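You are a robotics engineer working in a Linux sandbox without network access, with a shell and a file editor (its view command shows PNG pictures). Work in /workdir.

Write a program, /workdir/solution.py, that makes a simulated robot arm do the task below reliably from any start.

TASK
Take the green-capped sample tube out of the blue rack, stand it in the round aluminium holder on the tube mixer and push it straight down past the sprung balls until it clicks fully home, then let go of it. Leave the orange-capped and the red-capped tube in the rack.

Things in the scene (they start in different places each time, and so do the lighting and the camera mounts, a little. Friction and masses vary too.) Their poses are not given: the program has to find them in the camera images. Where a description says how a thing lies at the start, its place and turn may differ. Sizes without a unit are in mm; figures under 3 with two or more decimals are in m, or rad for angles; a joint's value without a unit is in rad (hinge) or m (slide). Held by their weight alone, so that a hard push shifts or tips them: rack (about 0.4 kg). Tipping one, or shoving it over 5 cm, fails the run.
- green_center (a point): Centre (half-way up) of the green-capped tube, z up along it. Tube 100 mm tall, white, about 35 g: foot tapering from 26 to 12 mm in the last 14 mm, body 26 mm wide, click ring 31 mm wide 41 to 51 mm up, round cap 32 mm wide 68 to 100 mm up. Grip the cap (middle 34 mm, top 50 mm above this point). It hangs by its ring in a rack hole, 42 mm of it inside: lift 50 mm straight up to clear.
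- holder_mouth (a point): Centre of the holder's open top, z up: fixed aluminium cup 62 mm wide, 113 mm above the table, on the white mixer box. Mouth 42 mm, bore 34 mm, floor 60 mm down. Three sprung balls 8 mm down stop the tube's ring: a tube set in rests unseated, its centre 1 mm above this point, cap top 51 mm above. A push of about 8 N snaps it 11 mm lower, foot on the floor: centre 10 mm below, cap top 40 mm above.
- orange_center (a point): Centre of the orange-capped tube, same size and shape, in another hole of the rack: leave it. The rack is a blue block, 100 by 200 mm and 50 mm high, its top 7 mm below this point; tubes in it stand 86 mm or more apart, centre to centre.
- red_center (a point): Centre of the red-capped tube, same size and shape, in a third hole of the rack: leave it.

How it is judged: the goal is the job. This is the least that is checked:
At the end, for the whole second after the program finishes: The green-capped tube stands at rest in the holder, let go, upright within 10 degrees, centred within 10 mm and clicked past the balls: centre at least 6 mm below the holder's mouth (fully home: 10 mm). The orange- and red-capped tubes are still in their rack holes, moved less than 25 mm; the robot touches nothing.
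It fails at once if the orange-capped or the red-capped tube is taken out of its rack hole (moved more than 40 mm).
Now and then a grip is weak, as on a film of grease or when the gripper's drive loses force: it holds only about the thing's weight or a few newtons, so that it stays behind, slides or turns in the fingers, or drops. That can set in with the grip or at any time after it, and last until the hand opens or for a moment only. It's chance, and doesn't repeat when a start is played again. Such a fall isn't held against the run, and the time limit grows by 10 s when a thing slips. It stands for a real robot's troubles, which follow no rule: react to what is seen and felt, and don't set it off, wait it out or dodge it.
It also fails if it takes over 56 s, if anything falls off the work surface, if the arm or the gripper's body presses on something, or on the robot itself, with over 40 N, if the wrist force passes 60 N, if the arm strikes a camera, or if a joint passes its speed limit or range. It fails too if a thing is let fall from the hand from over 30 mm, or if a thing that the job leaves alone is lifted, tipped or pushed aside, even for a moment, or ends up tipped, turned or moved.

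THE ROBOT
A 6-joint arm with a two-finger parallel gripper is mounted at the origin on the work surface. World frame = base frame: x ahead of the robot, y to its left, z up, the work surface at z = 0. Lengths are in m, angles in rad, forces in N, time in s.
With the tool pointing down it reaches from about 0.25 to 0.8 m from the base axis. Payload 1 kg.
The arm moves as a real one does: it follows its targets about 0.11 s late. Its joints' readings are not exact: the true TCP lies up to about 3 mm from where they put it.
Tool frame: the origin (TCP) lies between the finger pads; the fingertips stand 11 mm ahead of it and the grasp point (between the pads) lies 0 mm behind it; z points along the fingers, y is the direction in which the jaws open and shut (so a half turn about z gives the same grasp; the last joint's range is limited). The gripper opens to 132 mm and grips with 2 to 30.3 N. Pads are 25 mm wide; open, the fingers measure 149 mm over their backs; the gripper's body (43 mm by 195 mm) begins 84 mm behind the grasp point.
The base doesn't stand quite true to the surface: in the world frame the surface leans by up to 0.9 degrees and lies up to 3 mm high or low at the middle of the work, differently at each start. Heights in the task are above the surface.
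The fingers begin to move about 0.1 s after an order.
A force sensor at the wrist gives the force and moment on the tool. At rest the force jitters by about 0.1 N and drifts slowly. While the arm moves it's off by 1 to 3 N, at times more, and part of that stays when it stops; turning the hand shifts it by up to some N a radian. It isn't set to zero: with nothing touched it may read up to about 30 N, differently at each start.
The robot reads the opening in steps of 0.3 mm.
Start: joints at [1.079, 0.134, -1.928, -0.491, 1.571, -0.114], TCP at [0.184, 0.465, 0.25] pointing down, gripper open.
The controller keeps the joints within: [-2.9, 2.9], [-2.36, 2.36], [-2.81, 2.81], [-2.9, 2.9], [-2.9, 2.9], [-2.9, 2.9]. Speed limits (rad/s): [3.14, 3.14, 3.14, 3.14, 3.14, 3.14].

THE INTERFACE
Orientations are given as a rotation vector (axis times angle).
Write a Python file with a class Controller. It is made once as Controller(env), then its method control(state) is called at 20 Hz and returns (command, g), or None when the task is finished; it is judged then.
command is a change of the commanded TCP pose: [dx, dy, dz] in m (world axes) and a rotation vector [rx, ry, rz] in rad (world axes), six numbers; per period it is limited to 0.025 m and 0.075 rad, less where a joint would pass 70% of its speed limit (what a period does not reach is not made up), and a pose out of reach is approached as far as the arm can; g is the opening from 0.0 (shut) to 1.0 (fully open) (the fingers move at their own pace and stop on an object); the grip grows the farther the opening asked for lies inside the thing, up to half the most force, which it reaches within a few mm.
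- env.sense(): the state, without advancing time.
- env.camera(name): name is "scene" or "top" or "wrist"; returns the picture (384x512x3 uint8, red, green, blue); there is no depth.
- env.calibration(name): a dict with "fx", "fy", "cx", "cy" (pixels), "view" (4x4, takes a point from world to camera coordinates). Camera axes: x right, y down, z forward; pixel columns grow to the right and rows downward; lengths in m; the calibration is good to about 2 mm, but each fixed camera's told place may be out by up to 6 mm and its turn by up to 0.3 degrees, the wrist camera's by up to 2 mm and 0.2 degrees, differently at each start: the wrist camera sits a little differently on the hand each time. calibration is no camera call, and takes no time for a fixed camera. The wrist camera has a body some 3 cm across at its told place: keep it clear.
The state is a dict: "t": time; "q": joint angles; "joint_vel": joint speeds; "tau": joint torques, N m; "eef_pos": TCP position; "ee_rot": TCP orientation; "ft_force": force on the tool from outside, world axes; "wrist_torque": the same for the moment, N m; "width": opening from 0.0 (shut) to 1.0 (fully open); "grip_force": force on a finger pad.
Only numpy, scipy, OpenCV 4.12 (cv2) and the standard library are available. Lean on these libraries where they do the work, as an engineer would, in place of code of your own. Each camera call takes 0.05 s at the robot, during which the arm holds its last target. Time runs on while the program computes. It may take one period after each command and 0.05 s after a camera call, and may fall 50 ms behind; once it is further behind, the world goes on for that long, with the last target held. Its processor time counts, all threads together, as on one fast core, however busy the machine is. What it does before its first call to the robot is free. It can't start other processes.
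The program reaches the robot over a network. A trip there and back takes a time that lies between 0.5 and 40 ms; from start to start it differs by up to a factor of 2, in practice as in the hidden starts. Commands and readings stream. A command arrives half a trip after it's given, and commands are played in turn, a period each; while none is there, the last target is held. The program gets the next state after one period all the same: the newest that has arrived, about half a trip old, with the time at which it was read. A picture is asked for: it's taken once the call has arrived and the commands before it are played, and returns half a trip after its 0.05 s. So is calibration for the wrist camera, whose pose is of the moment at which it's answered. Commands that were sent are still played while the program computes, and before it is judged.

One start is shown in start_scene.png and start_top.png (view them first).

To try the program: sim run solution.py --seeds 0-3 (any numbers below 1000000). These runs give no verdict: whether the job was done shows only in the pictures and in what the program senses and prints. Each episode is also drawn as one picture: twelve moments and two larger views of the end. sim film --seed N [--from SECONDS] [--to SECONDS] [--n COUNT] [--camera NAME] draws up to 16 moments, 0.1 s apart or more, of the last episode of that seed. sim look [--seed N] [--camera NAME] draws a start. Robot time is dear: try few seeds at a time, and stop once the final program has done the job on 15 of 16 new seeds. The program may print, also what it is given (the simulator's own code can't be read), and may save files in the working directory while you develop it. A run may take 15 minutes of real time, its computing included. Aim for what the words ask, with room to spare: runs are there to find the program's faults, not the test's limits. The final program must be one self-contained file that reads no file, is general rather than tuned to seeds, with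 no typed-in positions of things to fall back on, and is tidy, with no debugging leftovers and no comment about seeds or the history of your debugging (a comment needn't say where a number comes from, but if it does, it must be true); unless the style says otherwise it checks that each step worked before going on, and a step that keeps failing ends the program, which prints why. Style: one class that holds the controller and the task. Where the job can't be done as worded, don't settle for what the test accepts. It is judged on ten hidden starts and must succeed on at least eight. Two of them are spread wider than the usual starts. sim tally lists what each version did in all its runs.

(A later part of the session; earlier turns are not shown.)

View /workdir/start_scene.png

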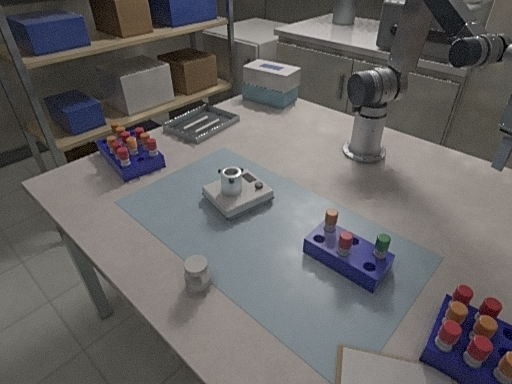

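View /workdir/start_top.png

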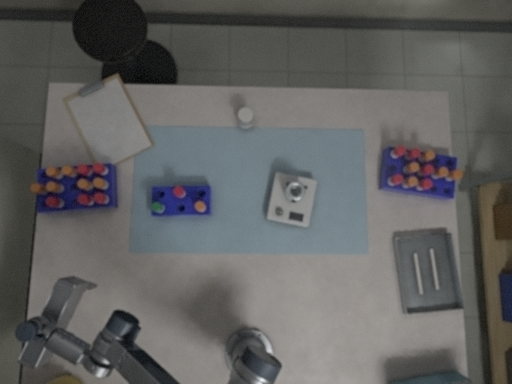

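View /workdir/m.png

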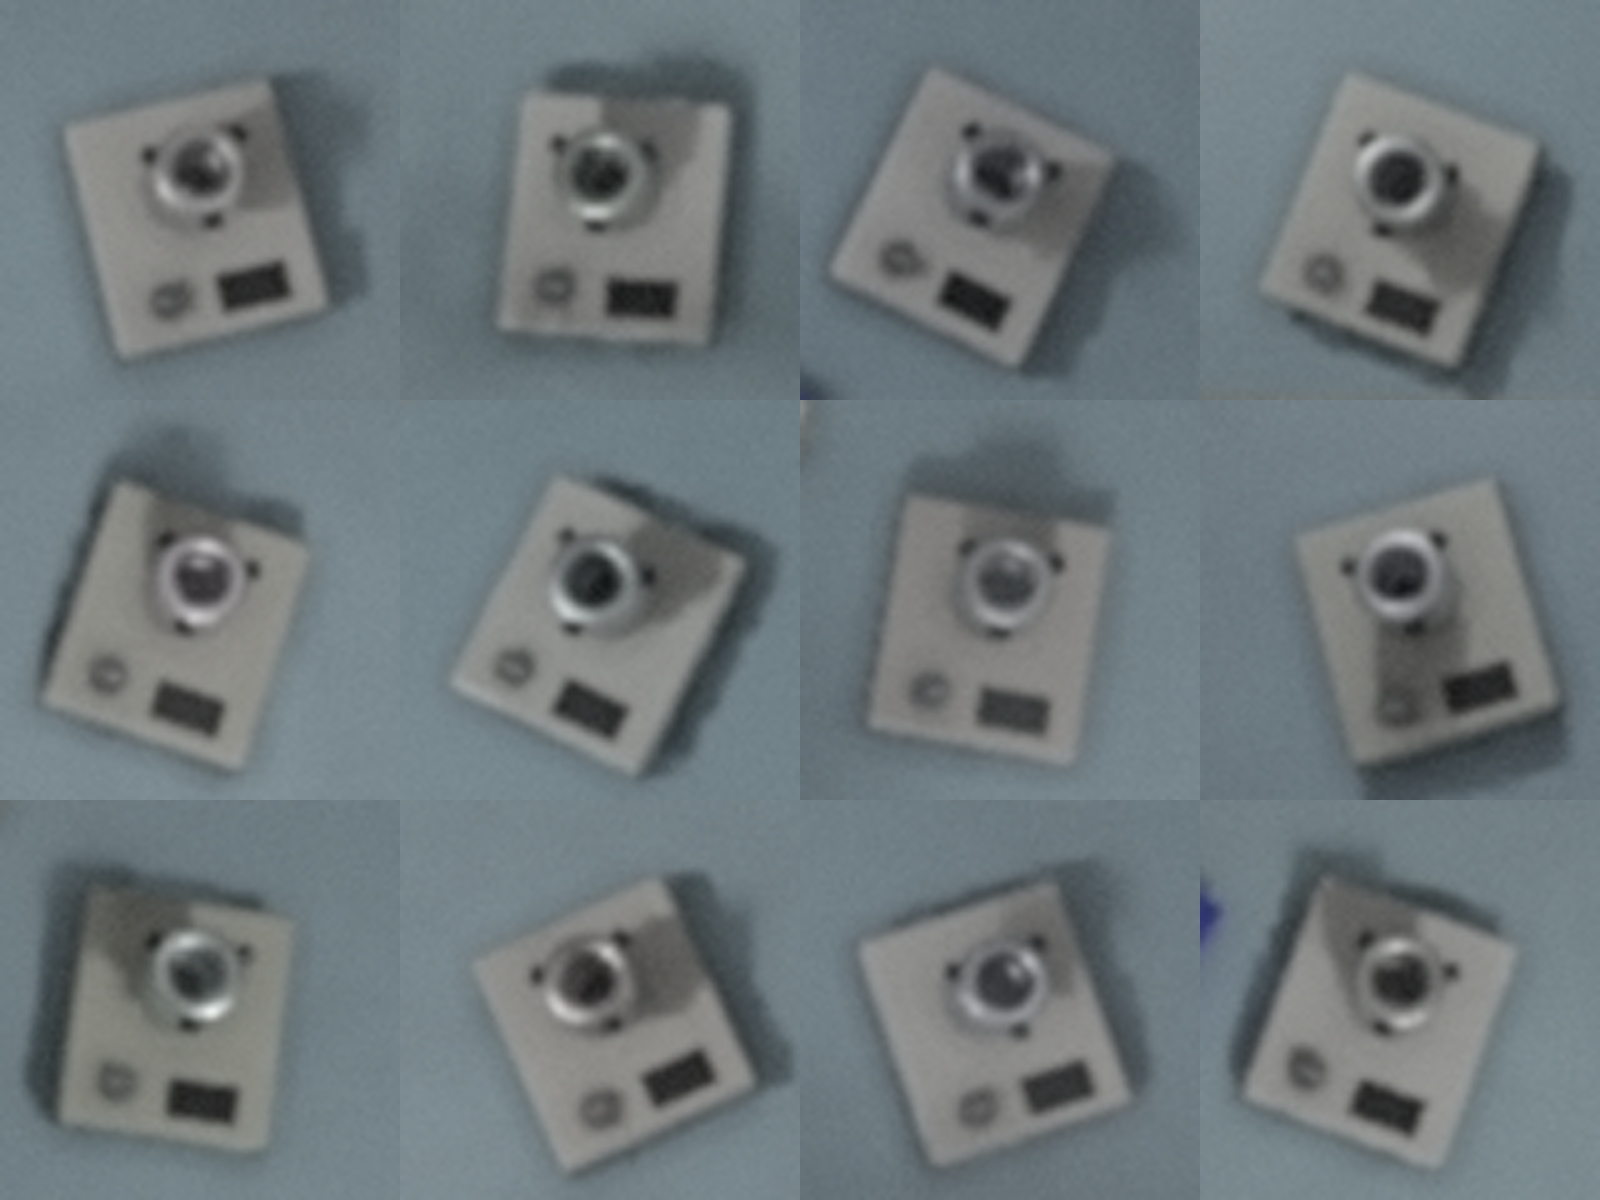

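```bash
cd /workdir; cat > coarse.py <<'E'
import cv2,numpy as np,time
cal={'fx': 351.1972711333226, 'fy': 351.1972711333226, 'cx': 253.5633926748025, 'cy': 193.37773020793466, 'view': np.array([[-1.99343581e-02, -9.99796333e-01, -3.14854711e-03,1.72280713e-02],[-9.86634196e-01,  2.01811380e-02, -1.61696275e-01,5.47860206e-01],[ 1.61726884e-01, -1.16847203e-04, -9.86835549e-01,1.19740781e+00],[0,0,0,1]])}
K=np.array([[cal['fx'],0,cal['cx']],[0,cal['fy'],cal['cy']],[0,0,1]]);P=K@cal['view'][:3]
def plan(img,c,half,res):
    n=int(2*half/res)+1
    A=np.array([[res,0,c[0]-half],[0,res,c[1]-half],[0,0,c[2]],[0,0,1]])
    return cv2.warpPerspective(img,P@A,(n,n),flags=cv2.INTER_LINEAR|cv2.WARP_INVERSE_MAP),A
for i in range(12):
    img=cv2.imread(f'looks/top_{i}.png')[...,::-1]
    t=time.time()
    res=.003
    v,A=plan(img,(0.4,0,.113),.6,res)
    g=v.min(2).astype(np.float32)
    ang=np.linspace(0,2*np.pi,16,endpoint=False)
    def sh(r,a): return cv2.warpAffine(g,np.float32([[1,0,r/res*np.cos(a)],[0,1,r/res*np.sin(a)]]),g.shape[::-1],flags=cv2.INTER_LINEAR|cv2.WARP_INVERSE_MAP)
    d=np.array([sh(.023,a)-sh(.013,a) for a in ang])
    d=np.clip(d,-40,40)
    s=d.mean(0)-d.std(0)
    out=[]
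    for k in range(3):
        _,m,_,p=cv2.minMaxLoc(s); w=A@[p[0],p[1],1]; u=P@w
        out.append((round(m,1),w[:2].round(3).tolist(),(u[:2]/u[2]).round().tolist())); cv2.circle(s,p,8,-99,-1)
    print(i,out,round(time.time()-t,3))
E
python3 coarse.py
```

```text
0 [(31.3, [0.559, -0.123], [292.0, 186.0]), (30.6, [0.481, -0.156], [303.0, 209.0]), (22.7, [0.472, -0.102], [287.0, 212.0])] 0.039
1 [(40.0, [0.508, 0.234], [185.0, 203.0]), (33.7, [0.427, 0.204], [194.0, 228.0]), (22.2, [0.436, 0.261], [177.0, 225.0])] 0.026
2 [(34.8, [0.451, -0.12], [292.0, 218.0]), (34.2, [0.535, -0.138], [297.0, 193.0]), (25.7, [0.478, -0.072], [278.0, 210.0])] 0.02
3 [(40.0, [0.502, 0.138], [214.0, 205.0]), (31.2, [0.418, 0.138], [214.0, 230.0]), (20.2, [0.442, 0.189], [199.0, 223.0])] 0.019
4 [(34.6, [0.523, -0.192], [313.0, 196.0]), (29.5, [0.439, -0.183], [312.0, 222.0]), (21.6, [0.463, -0.129], [295.0, 215.0])] 0.019
5 [(40.0, [0.55, 0.222], [189.0, 191.0]), (32.6, [0.463, 0.225], [188.0, 217.0]), (26.4, [0.493, 0.276], [173.0, 208.0])] 0.021
6 [(31.1, [0.478, -0.153], [302.0, 210.0]), (30.3, [0.565, -0.153], [301.0, 184.0]), (18.6, [0.493, -0.099], [286.0, 206.0])] 0.018
7 [(40.0, [0.535, 0.207], [193.0, 195.0]), (23.1, [0.46, 0.156], [209.0, 217.0]), (15.9, [0.574, -0.081], [279.0, 182.0])] 0.019
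8 [(39.8, [0.556, -0.174], [307.0, 187.0]), (33.4, [0.472, -0.171], [307.0, 212.0]), (18.8, [0.484, -0.117], [291.0, 208.0])] 0.022
9 [(38.3, [0.544, 0.165], [206.0, 192.0]), (31.0, [0.475, 0.108], [223.0, 212.0]), (27.5, [0.457, 0.159], [208.0, 218.0])] 0.019
10 [(30.9, [0.541, -0.198], [315.0, 191.0]), (27.9, [0.472, -0.228], [325.0, 211.0]), (19.0, [0.457, -0.177], [309.0, 216.0])] 0.02
11 [(40.0, [0.487, -0.144], [299.0, 207.0]), (37.4, [0.406, -0.129], [296.0, 232.0]), (25.5, [0.433, -0.078], [280.0, 224.0])] 0.021
```

```bash
cd /workdir; mkdir -p data; cat > probe.py <<'E'
import numpy as np, cv2, pickle, time
from scipy.spatial.transform import Rotation as Rot
def proj(cal):
    K=np.array([[cal['fx'],0,cal['cx']],[0,cal['fy'],cal['cy']],[0,0,1]]);return K@cal['view'][:3]
def plan(img,P,c,half,res):
    n=int(2*half/res)+1
    A=np.array([[res,0,c[0]-half],[0,res,c[1]-half],[0,0,c[2]],[0,0,1]])
    return cv2.warpPerspective(img,P@A,(n,n),flags=cv2.INTER_LINEAR|cv2.WARP_INVERSE_MAP),A
def down(yaw): return Rot.from_euler('z',yaw)*Rot.from_euler('x',np.pi)
class Controller:
    def __init__(s, env):
        s.env=env; s.gen=s.run(); s.g=1.; s.rec=[]; s.log=[]; s.p=None
    def control(s, st):
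        s.st=st
        if s.p is None: s.p=st['eef_pos'].copy(); s.R=Rot.from_rotvec(st['ee_rot'])
        s.log.append((st,s.p.copy(),s.g))
        c=next(s.gen,None)
        if c is None: pickle.dump((s.rec,s.log),open(f'data/p_{int(time.time()*10)}.pkl','wb'))
        return c
    def step(s,p,R):
        c=np.r_[p-s.p,(R*s.R.inv()).as_rotvec()]; s.p=p; s.R=R
        return c,s.g
    def move(s,p,R=None,v=.25):
        R=s.R if R is None else R; p0,R0=s.p,s.R; p=np.array(p); w=(R*R0.inv()).as_rotvec()
        n=int(max(np.linalg.norm(p-p0)/v,np.linalg.norm(w)/.7,.4)*20)+1
        for i in range(1,n+1):
            u=.5-.5*np.cos(np.pi*i/n)
            yield s.step(p0+u*(p-p0),Rot.from_rotvec(u*w)*R0)
    def wait(s,n):
        for i in range(n): yield s.step(s.p,s.R)
    def snap(s,name,tag):
        img=s.env.camera(name); cal=s.env.calibration(name); s.rec.append((tag,name,img,cal,s.env.sense())); return img,proj(cal)
    def run(s):
        s.snap('scene','start')
        img,P=s.snap('top','start')
        res=.003
        v,A=plan(img,P,(0.4,0,.113),.6,res)
        g=v.min(2).astype(np.float32)
        ang=np.linspace(0,2*np.pi,16,endpoint=False)
        def sh(r,a): return cv2.warpAffine(g,np.float32([[1,0,r/res*np.cos(a)],[0,1,r/res*np.sin(a)]]),g.shape[::-1],flags=cv2.INTER_LINEAR|cv2.WARP_INVERSE_MAP)
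        d=np.clip([sh(.023,a)-sh(.013,a) for a in ang],-25,25)
        sc=d.mean(0)-d.std(0)
        c=[]
        for k in range(2):
            _,m,_,p=cv2.minMaxLoc(sc); c.append((A@[p[0],p[1],1])[:3]); cv2.circle(sc,p,8,-99,-1)
        H=max(c,key=lambda c:c[0])
        v,A=plan(img,P,(0.4,0,.107),.6,res); v=v.astype(np.float32)
        gr=cv2.GaussianBlur(v[...,1]-np.maximum(v[...,0],v[...,2]),(0,0),2)
        _,m,_,p=cv2.minMaxLoc(gr); G=(A@[p[0],p[1],1])[:3]
        print(H,G,m)
        R=down(0)
        for z in (.25,.2,.16):
            yield from s.move([H[0],H[1],z],R); yield from s.wait(8); s.snap('wrist',f'H{z}')
        yield from s.move([H[0]-.05,H[1],.16],R); yield from s.wait(8); s.snap('wrist',f'Hback')
        yield from s.move([H[0]-.05,H[1],.2],R)
        s.g=.5
        for z in (.2,.14):
            yield from s.move([G[0],G[1],z],R); yield from s.wait(8); s.snap('wrist',f'G{z}')
        yield from s.move([G[0]-.05,G[1],.14],R); yield from s.wait(8); s.snap('wrist',f'Gback')
E
sim run probe.py --seeds 0-2; cat > show.py <<'E'
import pickle,glob,cv2,numpy as np
rows=[]
for f in sorted(glob.glob('data/p_*.pkl')):
    rec,log=pickle.load(open(f,'rb'))
    rows.append([r[2][...,::-1] for r in rec if r[1]=='wrist'])
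cv2.imwrite('m.png',np.vstack([np.hstack(r[:4]) for r in rows]))
cv2.imwrite('m2.png',np.vstack([np.hstack(r[4:]) for r in rows]))
E
python3 show.py
```

View /workdir/m.png

View /workdir/m2.png

```text
seed 0: ran (11.66 s, 0.06 s of it while the program computed)
  peaks (forces smoothed over 0.04 s; joint_speed as a share of its limit): {'wrist_N': 1.19, 'joint_speed': 0.3}
  printed:
    [ 0.565 -0.138  0.113] [0.592 0.192 0.107] 21.68291664123535
seed 1: ran (10.6 s, 0.05 s of it while the program computed)
  peaks (forces smoothed over 0.04 s; joint_speed as a share of its limit): {'wrist_N': 1.16, 'joint_speed': 0.27}
  printed:
    [0.508 0.231 0.113] [ 0.442 -0.138  0.107] 18.447589874267578
seed 2: ran (11.15 s, 0.06 s of it while the program computed)
  peaks (forces smoothed over 0.04 s; joint_speed as a share of its limit): {'wrist_N': 1.32, 'joint_speed': 0.31}
  printed:
    [ 0.544 -0.153  0.113] [0.424 0.048 0.107] 12.53925609588623
seed 0 drawn, picture: /workdir/pics/film_4_0.png
seed 1 drawn, picture: /workdir/pics/film_4_1.png
seed 2 drawn, picture: /workdir/pics/film_4_2.png
3 run
```

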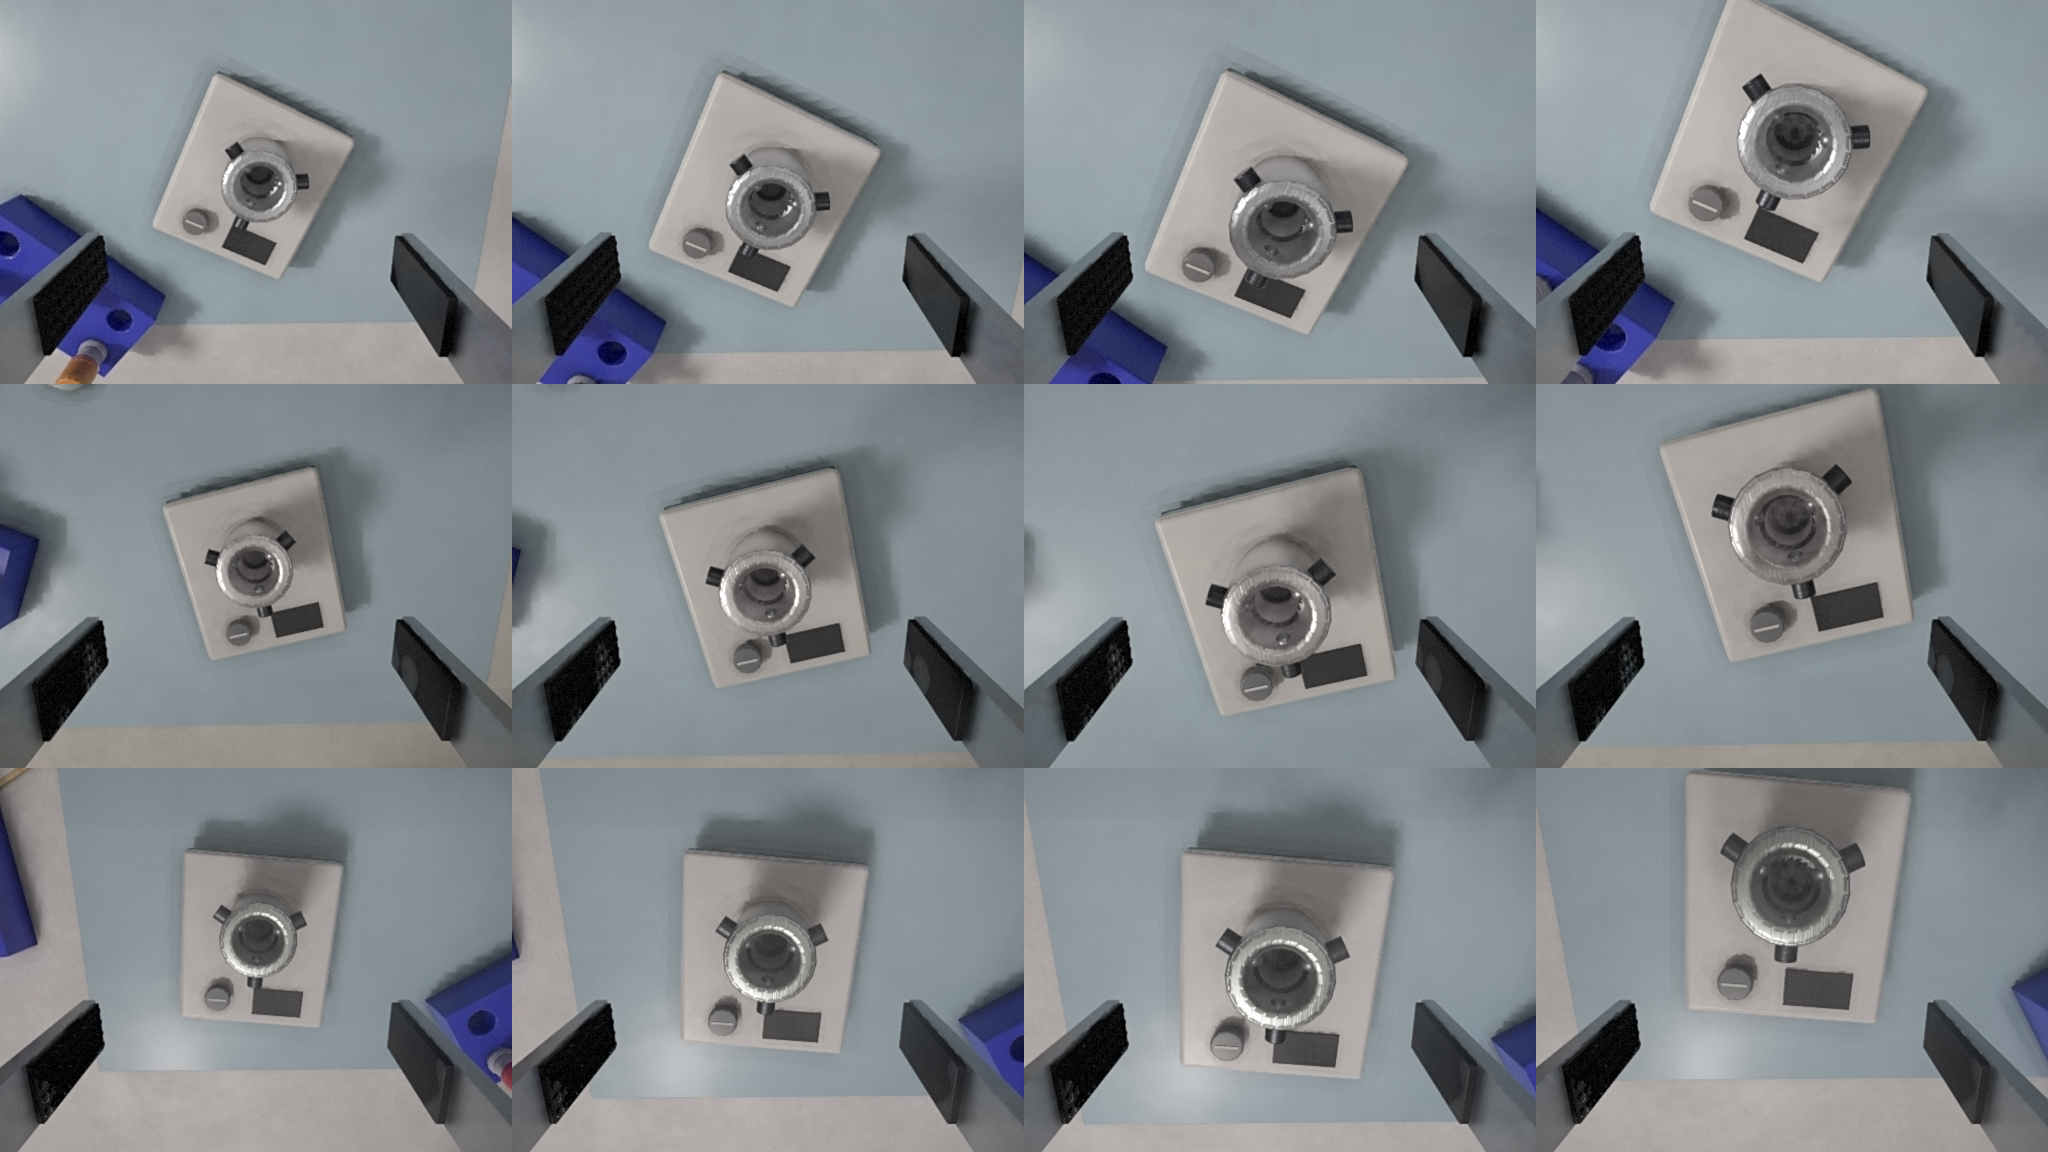

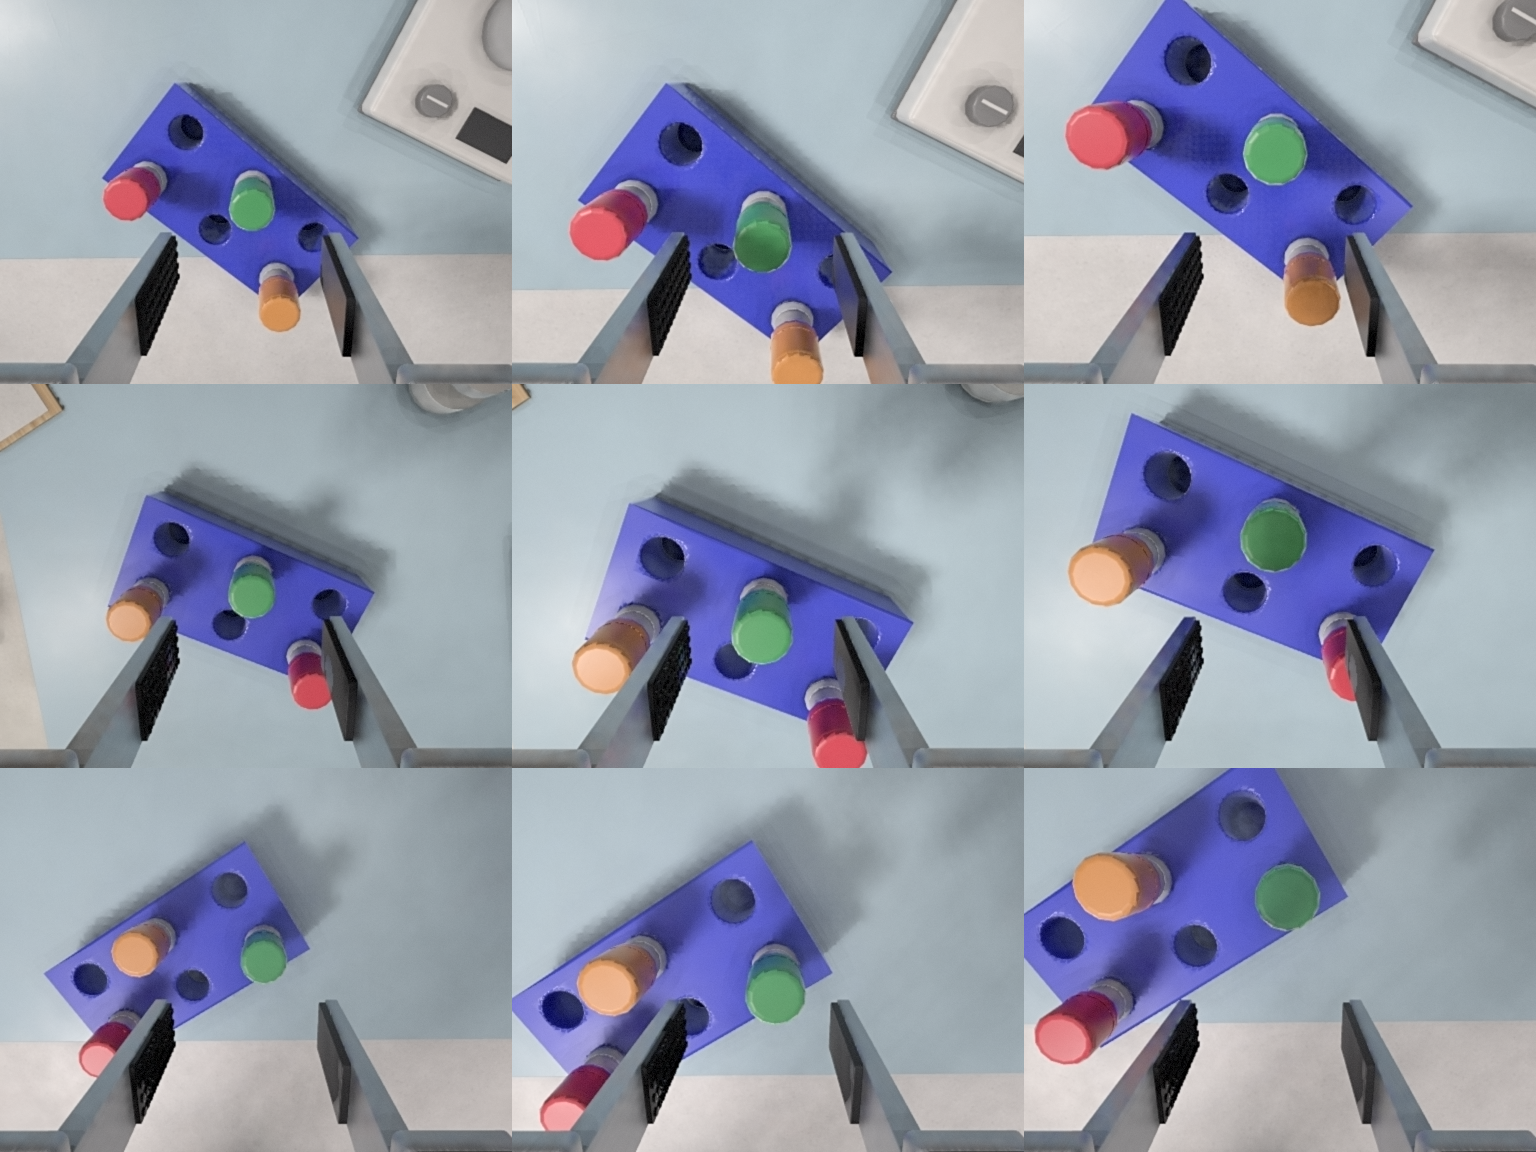

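```bash
cd /workdir; cat > show2.py <<'E'
import pickle,glob,cv2,numpy as np
from probe import *
np.set_printoptions(precision=4,suppress=True,linewidth=160)
rows=[]
for f in sorted(glob.glob('data/p_*.pkl')):
    rec,log=pickle.load(open(f,'rb'))
    row=[];print(f)
    for tag,n,img,cal,st in rec:
        if n!='wrist': continue
        R=Rot.from_rotvec(st['ee_rot']).as_matrix(); V=cal['view']; C=-V[:3,:3].T@V[:3,3]
        print(tag,st['eef_pos'],R.T@(C-st['eef_pos']),Rot.from_matrix(V[:3,:3]@R).as_rotvec(),st['ft_force'],st['q'],st['width'])
        if tag=='H0.25': c=st['eef_pos'].copy(); c[2]=.113
        if tag=='G0.2': c=st['eef_pos'].copy(); c[2]=.107
        if tag in('H0.2','H0.16','Hback','G0.14','Gback'): row.append(plan(img,proj(cal),c,.05,.00025)[0][...,::-1])
    rows.append(np.hstack(row))
cv2.imwrite('m.png',np.vstack(rows))
for st,p,g in log[20:100:2]: print(round(st['t'],3),p,(st['eef_pos']-p)*1e3,st['ft_force'])
E
python3 show2.py
```

View /workdir/m.png

```text
data/p_17992188900.pkl
H0.25 [ 0.5439 -0.1529  0.2506] [ 0.0765  0.0056 -0.1451] [ 0.2246  0.2244 -1.5584] [ -1.3636  -7.1053 -24.9818] [-0.3746  0.2981 -1.7179 -0.4469  1.5708 -0.3746] 1.0002883156297422
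H0.2 [ 0.5443 -0.153   0.2004] [ 0.0765  0.0056 -0.1451] [ 0.2246  0.2244 -1.5584] [ -1.7402  -7.3156 -24.8659] [-0.3746  0.369  -1.7921 -0.5915  1.5711 -0.3746] 1.0002883156297422
H0.16 [ 0.544  -0.1528  0.1604] [ 0.0765  0.0056 -0.1451] [ 0.2246  0.2244 -1.5584] [ -1.7792  -7.2559 -25.257 ] [-0.3746  0.4368 -1.8394 -0.7065  1.5713 -0.3744] 1.0002883156297422
Hback [ 0.4943 -0.1526  0.16  ] [ 0.0765  0.0056 -0.1451] [ 0.2246  0.2244 -1.5584] [ -1.735   -7.2138 -25.2029] [-0.4095  0.333  -2.0016 -0.7644  1.5713 -0.4098] 1.0002883156297422
G0.2 [0.4243 0.0475 0.2008] [ 0.0765  0.0056 -0.1451] [ 0.2246  0.2244 -1.5584] [ -1.746   -7.1775 -25.3135] [-0.0222  0.025  -2.2263 -0.6824  1.5713 -0.0203] 0.5001441578148711
G0.14 [0.4242 0.0481 0.1414] [ 0.0765  0.0056 -0.1451] [ 0.2245  0.2243 -1.5584] [ -1.9562  -7.3193 -25.3993] [-0.0205  0.1775 -2.3078 -0.9181  1.5707 -0.0202] 0.5001441578148711
Gback [0.3741 0.0491 0.1401] [ 0.0765  0.0056 -0.1451] [ 0.2246  0.2244 -1.5584] [ -1.8869  -7.3495 -25.1095] [-0.0205  0.0617 -2.453  -0.9444  1.5707 -0.0225] 0.5001441578148711
data/p_17992188905.pkl
H0.25 [ 0.5649 -0.1379  0.2506] [ 0.0765  0.0056 -0.1451] [ 0.2246  0.2243 -1.5584] [ 12.8309  13.8582 -29.7098] [-0.3372  0.3398 -1.6603 -0.4311  1.5708 -0.3371] 1.0002883156297422
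H0.2 [ 0.5653 -0.138   0.2004] [ 0.0765  0.0056 -0.1451] [ 0.2246  0.2244 -1.5584] [ 12.4797  14.0207 -29.7568] [-0.3372  0.408  -1.7339 -0.5723  1.5711 -0.3371] 1.0002883156297422
H0.16 [ 0.5649 -0.1378  0.1603] [ 0.0765  0.0056 -0.1451] [ 0.2246  0.2244 -1.5584] [ 12.6019  13.7821 -29.3672] [-0.3372  0.4731 -1.7806 -0.6839  1.5711 -0.3369] 1.0002883156297422
Hback [ 0.5153 -0.1376  0.16  ] [ 0.0765  0.0056 -0.1451] [ 0.2246  0.2244 -1.5584] [ 12.6624  13.8895 -29.6007] [-0.3678  0.3682 -1.9483 -0.7463  1.5714 -0.3679] 1.0002883156297422
G0.2 [0.5922 0.1916 0.2008] [ 0.0765  0.0056 -0.1451] [ 0.2246  0.2244 -1.5584] [ 12.6081  13.7103 -29.368 ] [ 0.2217  0.5035 -1.5832 -0.5178  1.5705  0.2227] 0.5001441578148711
G0.14 [0.5924 0.1921 0.1402] [ 0.0765  0.0056 -0.1451] [ 0.2246  0.2244 -1.5584] [ 12.7501  13.883  -29.3769] [ 0.2224  0.5981 -1.6438 -0.672   1.5704  0.2227] 0.5001441578148711
Gback [0.542  0.1925 0.1397] [ 0.0765  0.0056 -0.1451] [ 0.2246  0.2244 -1.5584] [ 12.8531  13.7187 -29.4619] [ 0.2426  0.4977 -1.821  -0.7481  1.5702  0.2421] 0.5001441578148711
data/p_17992188909.pkl
H0.25 [0.5079 0.2313 0.2506] [ 0.0765  0.0056 -0.1451] [ 0.2246  0.2244 -1.5584] [ -0.8253 -16.5374  -7.4336] [ 0.3257  0.2808 -1.7411 -0.4528  1.5703  0.3254] 1.0002883156297422
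H0.2 [0.5083 0.2314 0.2004] [ 0.0765  0.0056 -0.1451] [ 0.2246  0.2244 -1.5584] [ -0.7753 -16.5012  -7.7253] [ 0.3257  0.3528 -1.8159 -0.599   1.57    0.3254] 1.0002883156297422
H0.16 [0.5081 0.2309 0.1604] [ 0.0766  0.0056 -0.1451] [ 0.2246  0.2244 -1.5584] [ -0.8536 -16.3952  -7.6734] [ 0.325   0.4217 -1.8635 -0.7154  1.57    0.3254] 1.0002883156297422
Hback [0.4584 0.2308 0.16  ] [ 0.0765  0.0056 -0.1451] [ 0.2246  0.2244 -1.5584] [ -0.9181 -16.502   -7.5056] [ 0.3559  0.3241 -2.0148 -0.7686  1.57    0.3568] 1.0002883156297422
G0.2 [ 0.4421 -0.1373  0.2006] [ 0.0765  0.0056 -0.1451] [ 0.2246  0.2244 -1.5584] [ -1.129  -16.688   -7.4885] [-0.4242  0.1201 -2.1221 -0.673   1.5711 -0.4252] 0.5001441578148711
G0.14 [ 0.4424 -0.1379  0.1403] [ 0.0765  0.0056 -0.1451] [ 0.2246  0.2244 -1.5584] [ -0.8233 -16.7924  -7.2881] [-0.4251  0.2617 -2.1947 -0.8865  1.5711 -0.4252] 0.5001441578148711
Gback [ 0.392  -0.1379  0.1403] [ 0.0765  0.0056 -0.1451] [ 0.2246  0.2244 -1.5584] [ -0.7418 -16.6017  -7.6508] [-0.4755  0.1547 -2.341  -0.9256  1.5714 -0.4752] 0.5001441578148711
1.158 [0.3822 0.3218 0.2496] [-29.7894  20.6671   1.9078] [ -1.2647 -18.447  -10.3587]
1.258 [0.4098 0.3019 0.2497] [-28.3769  20.1109   2.3486] [  0.6066 -15.6755  -8.0702]
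1.358 [0.4353 0.2834 0.2498] [-26.4137  18.5968   2.2935] [  1.6285 -17.1071  -6.5809]
1.458 [0.458  0.2671 0.2499] [-23.5848  16.478    2.2804] [  1.4297 -14.9993  -9.2719]
1.558 [0.4771 0.2533 0.2499] [-19.9901  13.8132   2.2929] [ -0.7554 -16.6668  -7.4931]
1.658 [0.492  0.2426 0.25  ] [-15.7639  10.6879   2.2885] [ -1.1293 -14.8678  -8.6253]
1.758 [0.5022 0.2352 0.25  ] [-11.0452   7.2592   2.1842] [ -1.6135 -17.273   -7.6985]
1.858 [0.5073 0.2315 0.25  ] [-5.8367  3.882   1.6786] [ -0.5994 -16.2451  -5.1254]
1.958 [0.508 0.231 0.25 ] [-1.2678  0.8923  1.0751] [ -0.3412 -16.8279  -7.6892]
2.058 [0.508 0.231 0.25 ] [-0.3383  0.3136  0.7069] [ -1.0297 -16.3751  -7.5105]
2.158 [0.508 0.231 0.25 ] [-0.3315  0.3092  0.6946] [ -0.7782 -16.5652  -7.6661]
2.258 [0.508 0.231 0.25 ] [-0.1826  0.3019  0.7334] [ -0.6898 -16.3937  -7.4299]
2.408 [0.508  0.231  0.2485] [-0.0655  0.3413  2.088 ] [ -0.8106 -16.5951  -7.3967]
2.508 [0.508  0.231  0.2375] [ 0.9645  0.6889 12.1595] [ -1.2333 -15.795   -6.6052]
2.608 [0.508  0.231  0.2207] [ 2.6914  1.2747 20.5978] [ -0.9829 -16.137   -5.3954]
2.708 [0.508  0.231  0.2058] [ 1.7367  0.9512 17.8956] [ -0.5405 -18.3422  -7.1243]
2.808 [0.508 0.231 0.2  ] [0.7617 0.6173 8.0353] [ -1.1845 -16.7912  -7.2387]
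2.908 [0.508 0.231 0.2  ] [0.2706 0.4546 1.0202] [ -1.1679 -16.8717  -8.2904]
3.008 [0.508 0.231 0.2  ] [0.7919 0.6318 1.0597] [ -1.2382 -16.5782  -7.5914]
3.108 [0.508 0.231 0.2  ] [0.8408 0.5961 1.0322] [ -0.7866 -16.8162  -7.6421]
3.208 [0.508 0.231 0.2  ] [0.4166 0.4557 0.524 ] [ -0.5128 -16.6749  -8.1303]
3.367 [0.508  0.231  0.1953] [0.3409 0.4274 4.9664] [ -1.1331 -16.6384  -7.6731]
3.467 [0.508  0.231  0.1835] [ 1.1159  0.6922 13.9811] [ -0.8773 -16.4973  -6.3779]
3.567 [0.508 0.231 0.17 ] [ 0.7464  0.5681 15.5463] [ -1.9667 -16.8143  -9.1032]
3.667 [0.508  0.231  0.1612] [-0.1434  0.2596 10.0652] [ -1.6309 -16.3244  -8.997 ]
3.767 [0.508 0.231 0.16 ] [-0.7851  0.0392  1.7841] [ -0.6151 -16.0074  -8.8515]
3.867 [0.508 0.231 0.16 ] [-0.3793  0.1798  0.1196] [ -1.0331 -16.3468  -8.1758]
3.967 [0.508 0.231 0.16 ] [-0.1217  0.2675  0.3298] [ -0.778  -16.4196  -7.6488]
4.067 [0.508 0.231 0.16 ] [0.0022 0.0723 0.3567] [ -0.7275 -16.18    -7.5106]
4.225 [0.5065 0.231  0.16  ] [ 1.5736 -0.064   0.3564] [ -0.8764 -16.3602  -7.7912]
4.325 [0.4955 0.231  0.16  ] [11.0789 -0.576  -0.6179] [  0.1464 -16.2678  -7.5251]
4.425 [0.4787 0.231  0.16  ] [17.7066 -2.6085 -2.0459] [ -0.2642 -17.9394  -6.5891]
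4.525 [0.4638 0.231  0.16  ] [16.3154 -3.0709 -2.0469] [  1.1558 -16.1033  -7.0196]
4.625 [0.458 0.231 0.16 ] [ 7.6465 -2.9632 -1.7892] [  0.0221 -16.8149  -7.2855]
4.725 [0.458 0.231 0.16 ] [ 1.2918 -2.3498 -1.1695] [ -1.0594 -16.7342  -7.3555]
4.825 [0.458 0.231 0.16 ] [ 0.909  -1.3678 -0.4479] [ -0.6143 -16.2865  -7.7333]
4.925 [0.458 0.231 0.16 ] [ 0.64   -0.8318 -0.4443] [ -0.8524 -16.5472  -7.6648]
5.025 [0.458 0.231 0.16 ] [ 0.4654 -0.4062 -0.2451] [ -0.8156 -16.8493  -7.4251]
5.175 [0.458  0.231  0.1647] [ 0.4235  0.0341 -3.9135] [ -0.858  -16.8696  -7.6635]
5.275 [0.458  0.231  0.1765] [ -1.7552  -0.6697 -12.9291] [ -0.6795 -17.1296  -8.9766]
```

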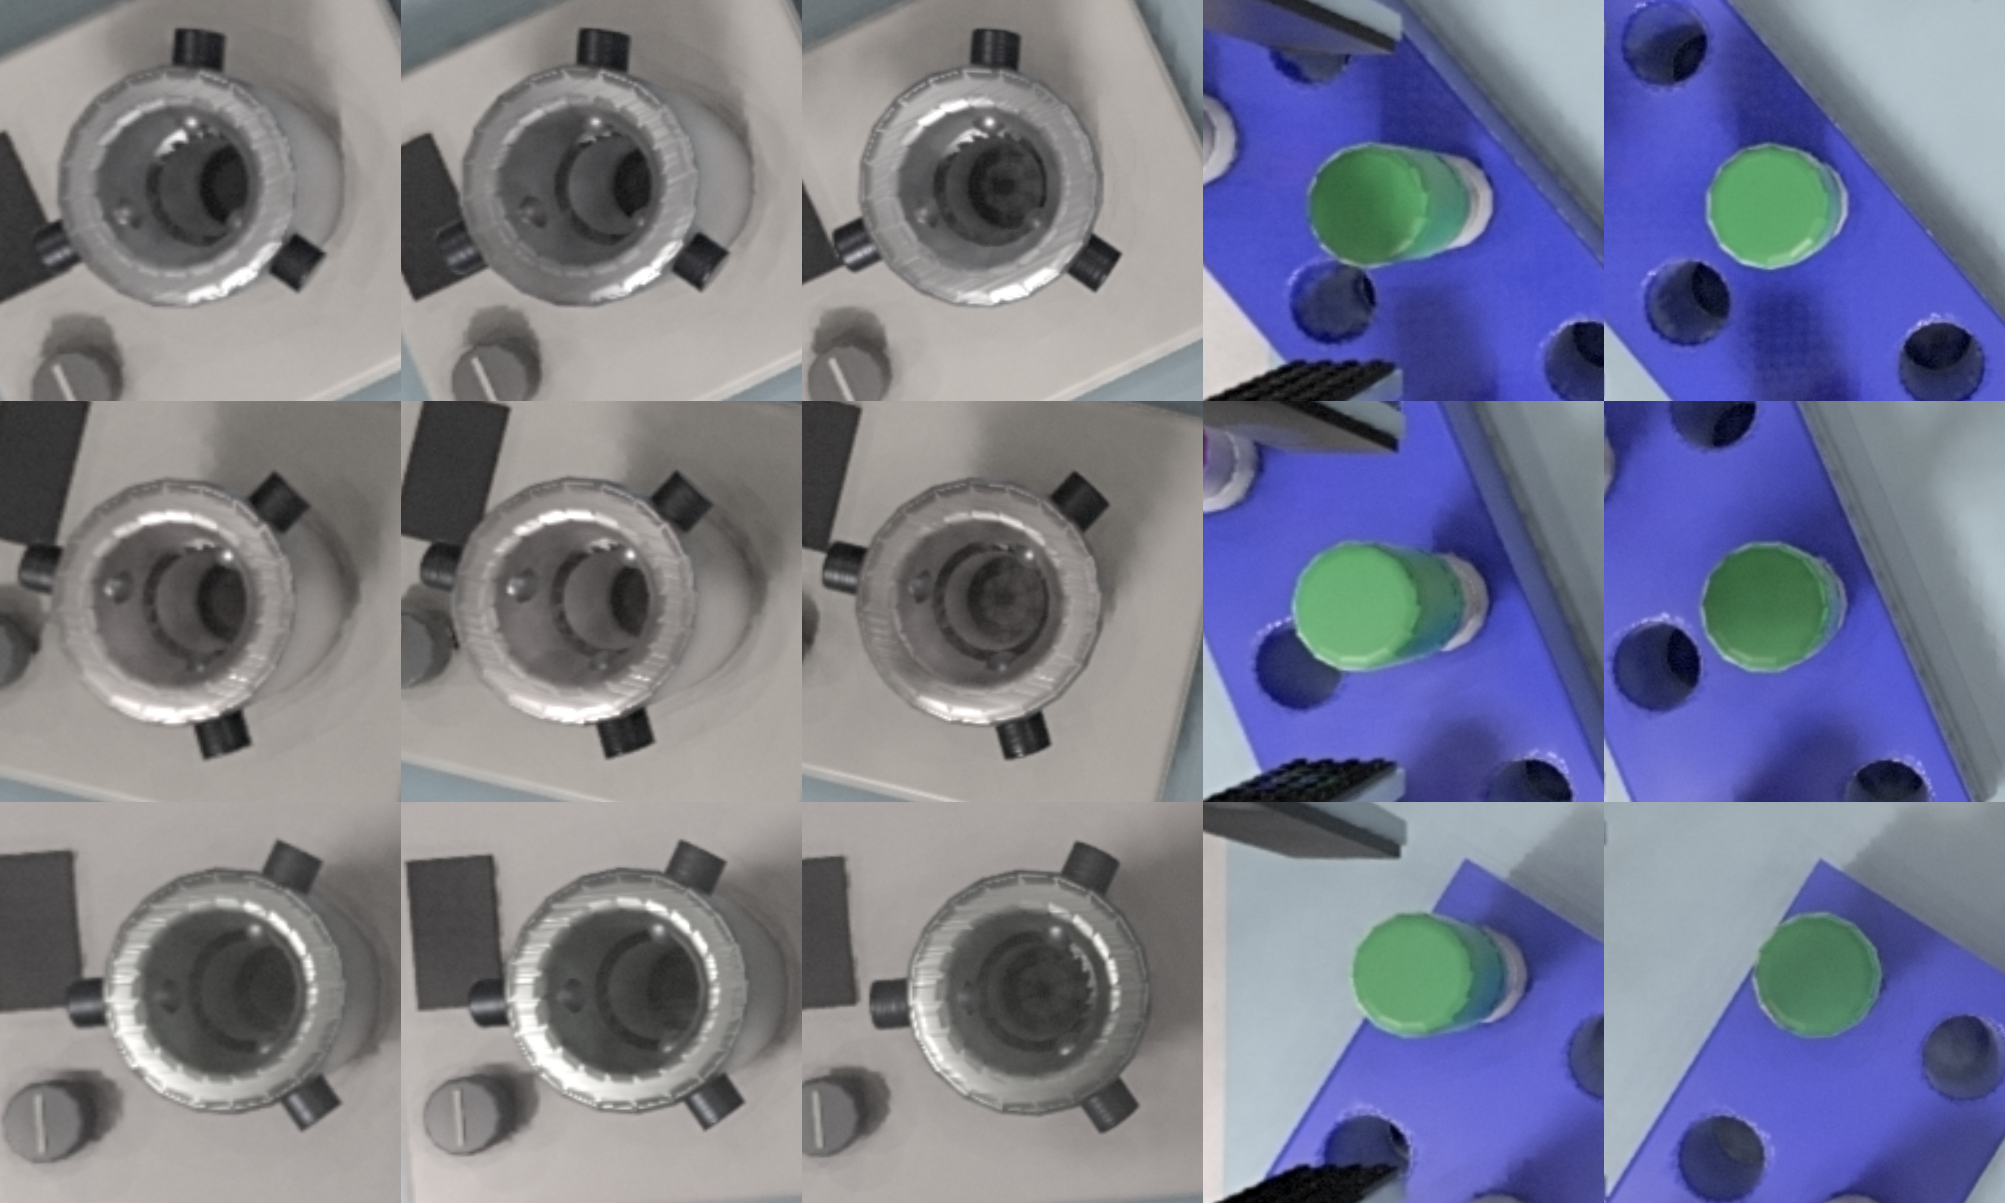

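```bash
cd /workdir; cat > fit.py <<'E'
import pickle,glob,cv2,numpy as np
from probe import *
from scipy.optimize import least_squares
np.set_printoptions(precision=4,suppress=True,linewidth=160)
def ring(img,P,c,half,res,bands):
    v,A=plan(img,P,c,half,res)
    g=cv2.GaussianBlur(np.log(v.mean(2).astype(np.float32)+10),(0,0),.0004/res)
    gx,gy=cv2.Sobel(g,-1,1,0)/8/res*1e-3,cv2.Sobel(g,-1,0,1)/8/res*1e-3
    n=gx*gx+gy*gy+.08**2
    k=int(.035/res); y,x=np.mgrid[-k:k+1,-k:k+1]*res; r=np.hypot(x,y); a=np.arctan2(y,x)
    b=sum(np.exp(-.5*((r-r0)/.0007)**2) for r0 in bands); b/=b.sum()
    s=cv2.filter2D((gx*gx-gy*gy)/n,-1,b*np.cos(2*a))+cv2.filter2D(2*gx*gy/n,-1,b*np.sin(2*a))
    _,m,_,p=cv2.minMaxLoc(s)
    return (A@[p[0],p[1],1])[:3],m
rows=[];Q=[];X=[]
for f in sorted(glob.glob('data/p_*.pkl')):
    rec,log=pickle.load(open(f,'rb'))
    Q+=[s['q'] for s,_,_ in log]; X+=[np.r_[s['eef_pos'],s['ee_rot']] for s,_,_ in log]
    for tag,n,img,cal,st in rec:
        if tag=='H0.25': c=st['eef_pos'].copy(); c[2]=.113
        if tag[0]=='H':
            o=[ring(img,proj(cal),c,.05,.0002,b) for b in ([.030],[.0195],[.030,.0195])]
            print(tag,*[(p[:2]*1e3,round(m,2)) for p,m in o])
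            v,A=plan(img,proj(cal),o[0][0],.04,.0001)
            if tag in('H0.16','Hback'): rows.append(cv2.warpPolar(v,(400,720),(400,400),400,cv2.INTER_LINEAR)[:,100:,::-1])
cv2.imwrite('m.png',np.hstack(rows))
Q=np.array(Q)[::4];X=np.array(X)[::4]
def fk(q,p):
    h,a,b,d,e,l=p[:6]
    R1=Rot.from_euler('z',q[0]); s2=q[1]; s3=q[1]-q[2]; s4=q[1]-q[2]+q[3]
    v=np.array([a*np.sin(s2)+b*np.sin(s3)+e*np.sin(s4)+p[6]*np.cos(s3)+p[7],d,h+a*np.cos(s2)+b*np.cos(s3)+e*np.cos(s4)-p[6]*np.sin(s3)])
    return R1.apply(v)
r=least_squares(lambda p:np.concatenate([fk(q,p)+p[5]*Rot.from_rotvec(x[3:]).apply([0,0,1])-x[:3] for q,x in zip(Q,X)]),[.2,.4,.4,.05,.1,.2,0,0])
print(r.x,np.abs(r.fun).max())
E
python3 fit.py
```

View /workdir/m.png

View /workdir/pics/film_4_0.png

```text
H0.25 (array([ 537.7091, -156.2698]), 0.47) (array([ 538.3091, -156.0698]), 0.61) (array([ 537.9091, -156.2698]), 0.52)
H0.2 (array([ 537.9091, -156.4698]), 0.5) (array([ 538.5091, -156.2698]), 0.58) (array([ 538.1091, -156.2698]), 0.53)
H0.16 (array([ 538.3091, -156.4698]), 0.54) (array([ 538.9091, -156.4698]), 0.58) (array([ 538.5091, -156.4698]), 0.55)
Hback (array([ 537.7091, -156.4698]), 0.52) (array([ 538.5091, -156.0698]), 0.56) (array([ 537.9091, -156.4698]), 0.52)
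H0.25 (array([ 558.3116, -137.6898]), 0.46) (array([ 557.1116, -136.8898]), 0.52) (array([ 558.1116, -137.6898]), 0.47)
H0.2 (array([ 558.3116, -138.0898]), 0.43) (array([ 556.9116, -137.2898]), 0.52) (array([ 557.9116, -138.0898]), 0.44)
H0.16 (array([ 558.1116, -138.2898]), 0.45) (array([ 557.3116, -138.2898]), 0.47) (array([ 557.7116, -138.4898]), 0.45)
Hback (array([ 558.9116, -137.8898]), 0.44) (array([ 557.7116, -139.0898]), 0.46) (array([ 558.7116, -138.4898]), 0.41)
H0.25 (array([513.7112, 228.3298]), 0.45) (array([512.1112, 228.1298]), 0.54) (array([513.5112, 228.1298]), 0.46)
H0.2 (array([513.7112, 228.3298]), 0.47) (array([512.1112, 228.1298]), 0.54) (array([513.5112, 228.1298]), 0.47)
H0.16 (array([513.9112, 228.1298]), 0.5) (array([512.5112, 228.1298]), 0.55) (array([513.7112, 228.1298]), 0.48)
Hback (array([514.3112, 228.7298]), 0.46) (array([514.7112, 230.3298]), 0.46) (array([514.3112, 228.7298]), 0.45)
[ 0.2508  0.3629  0.3313  0.0568  0.1562  0.2046  0.     -0.    ] 1.1807876898473069e-10
```

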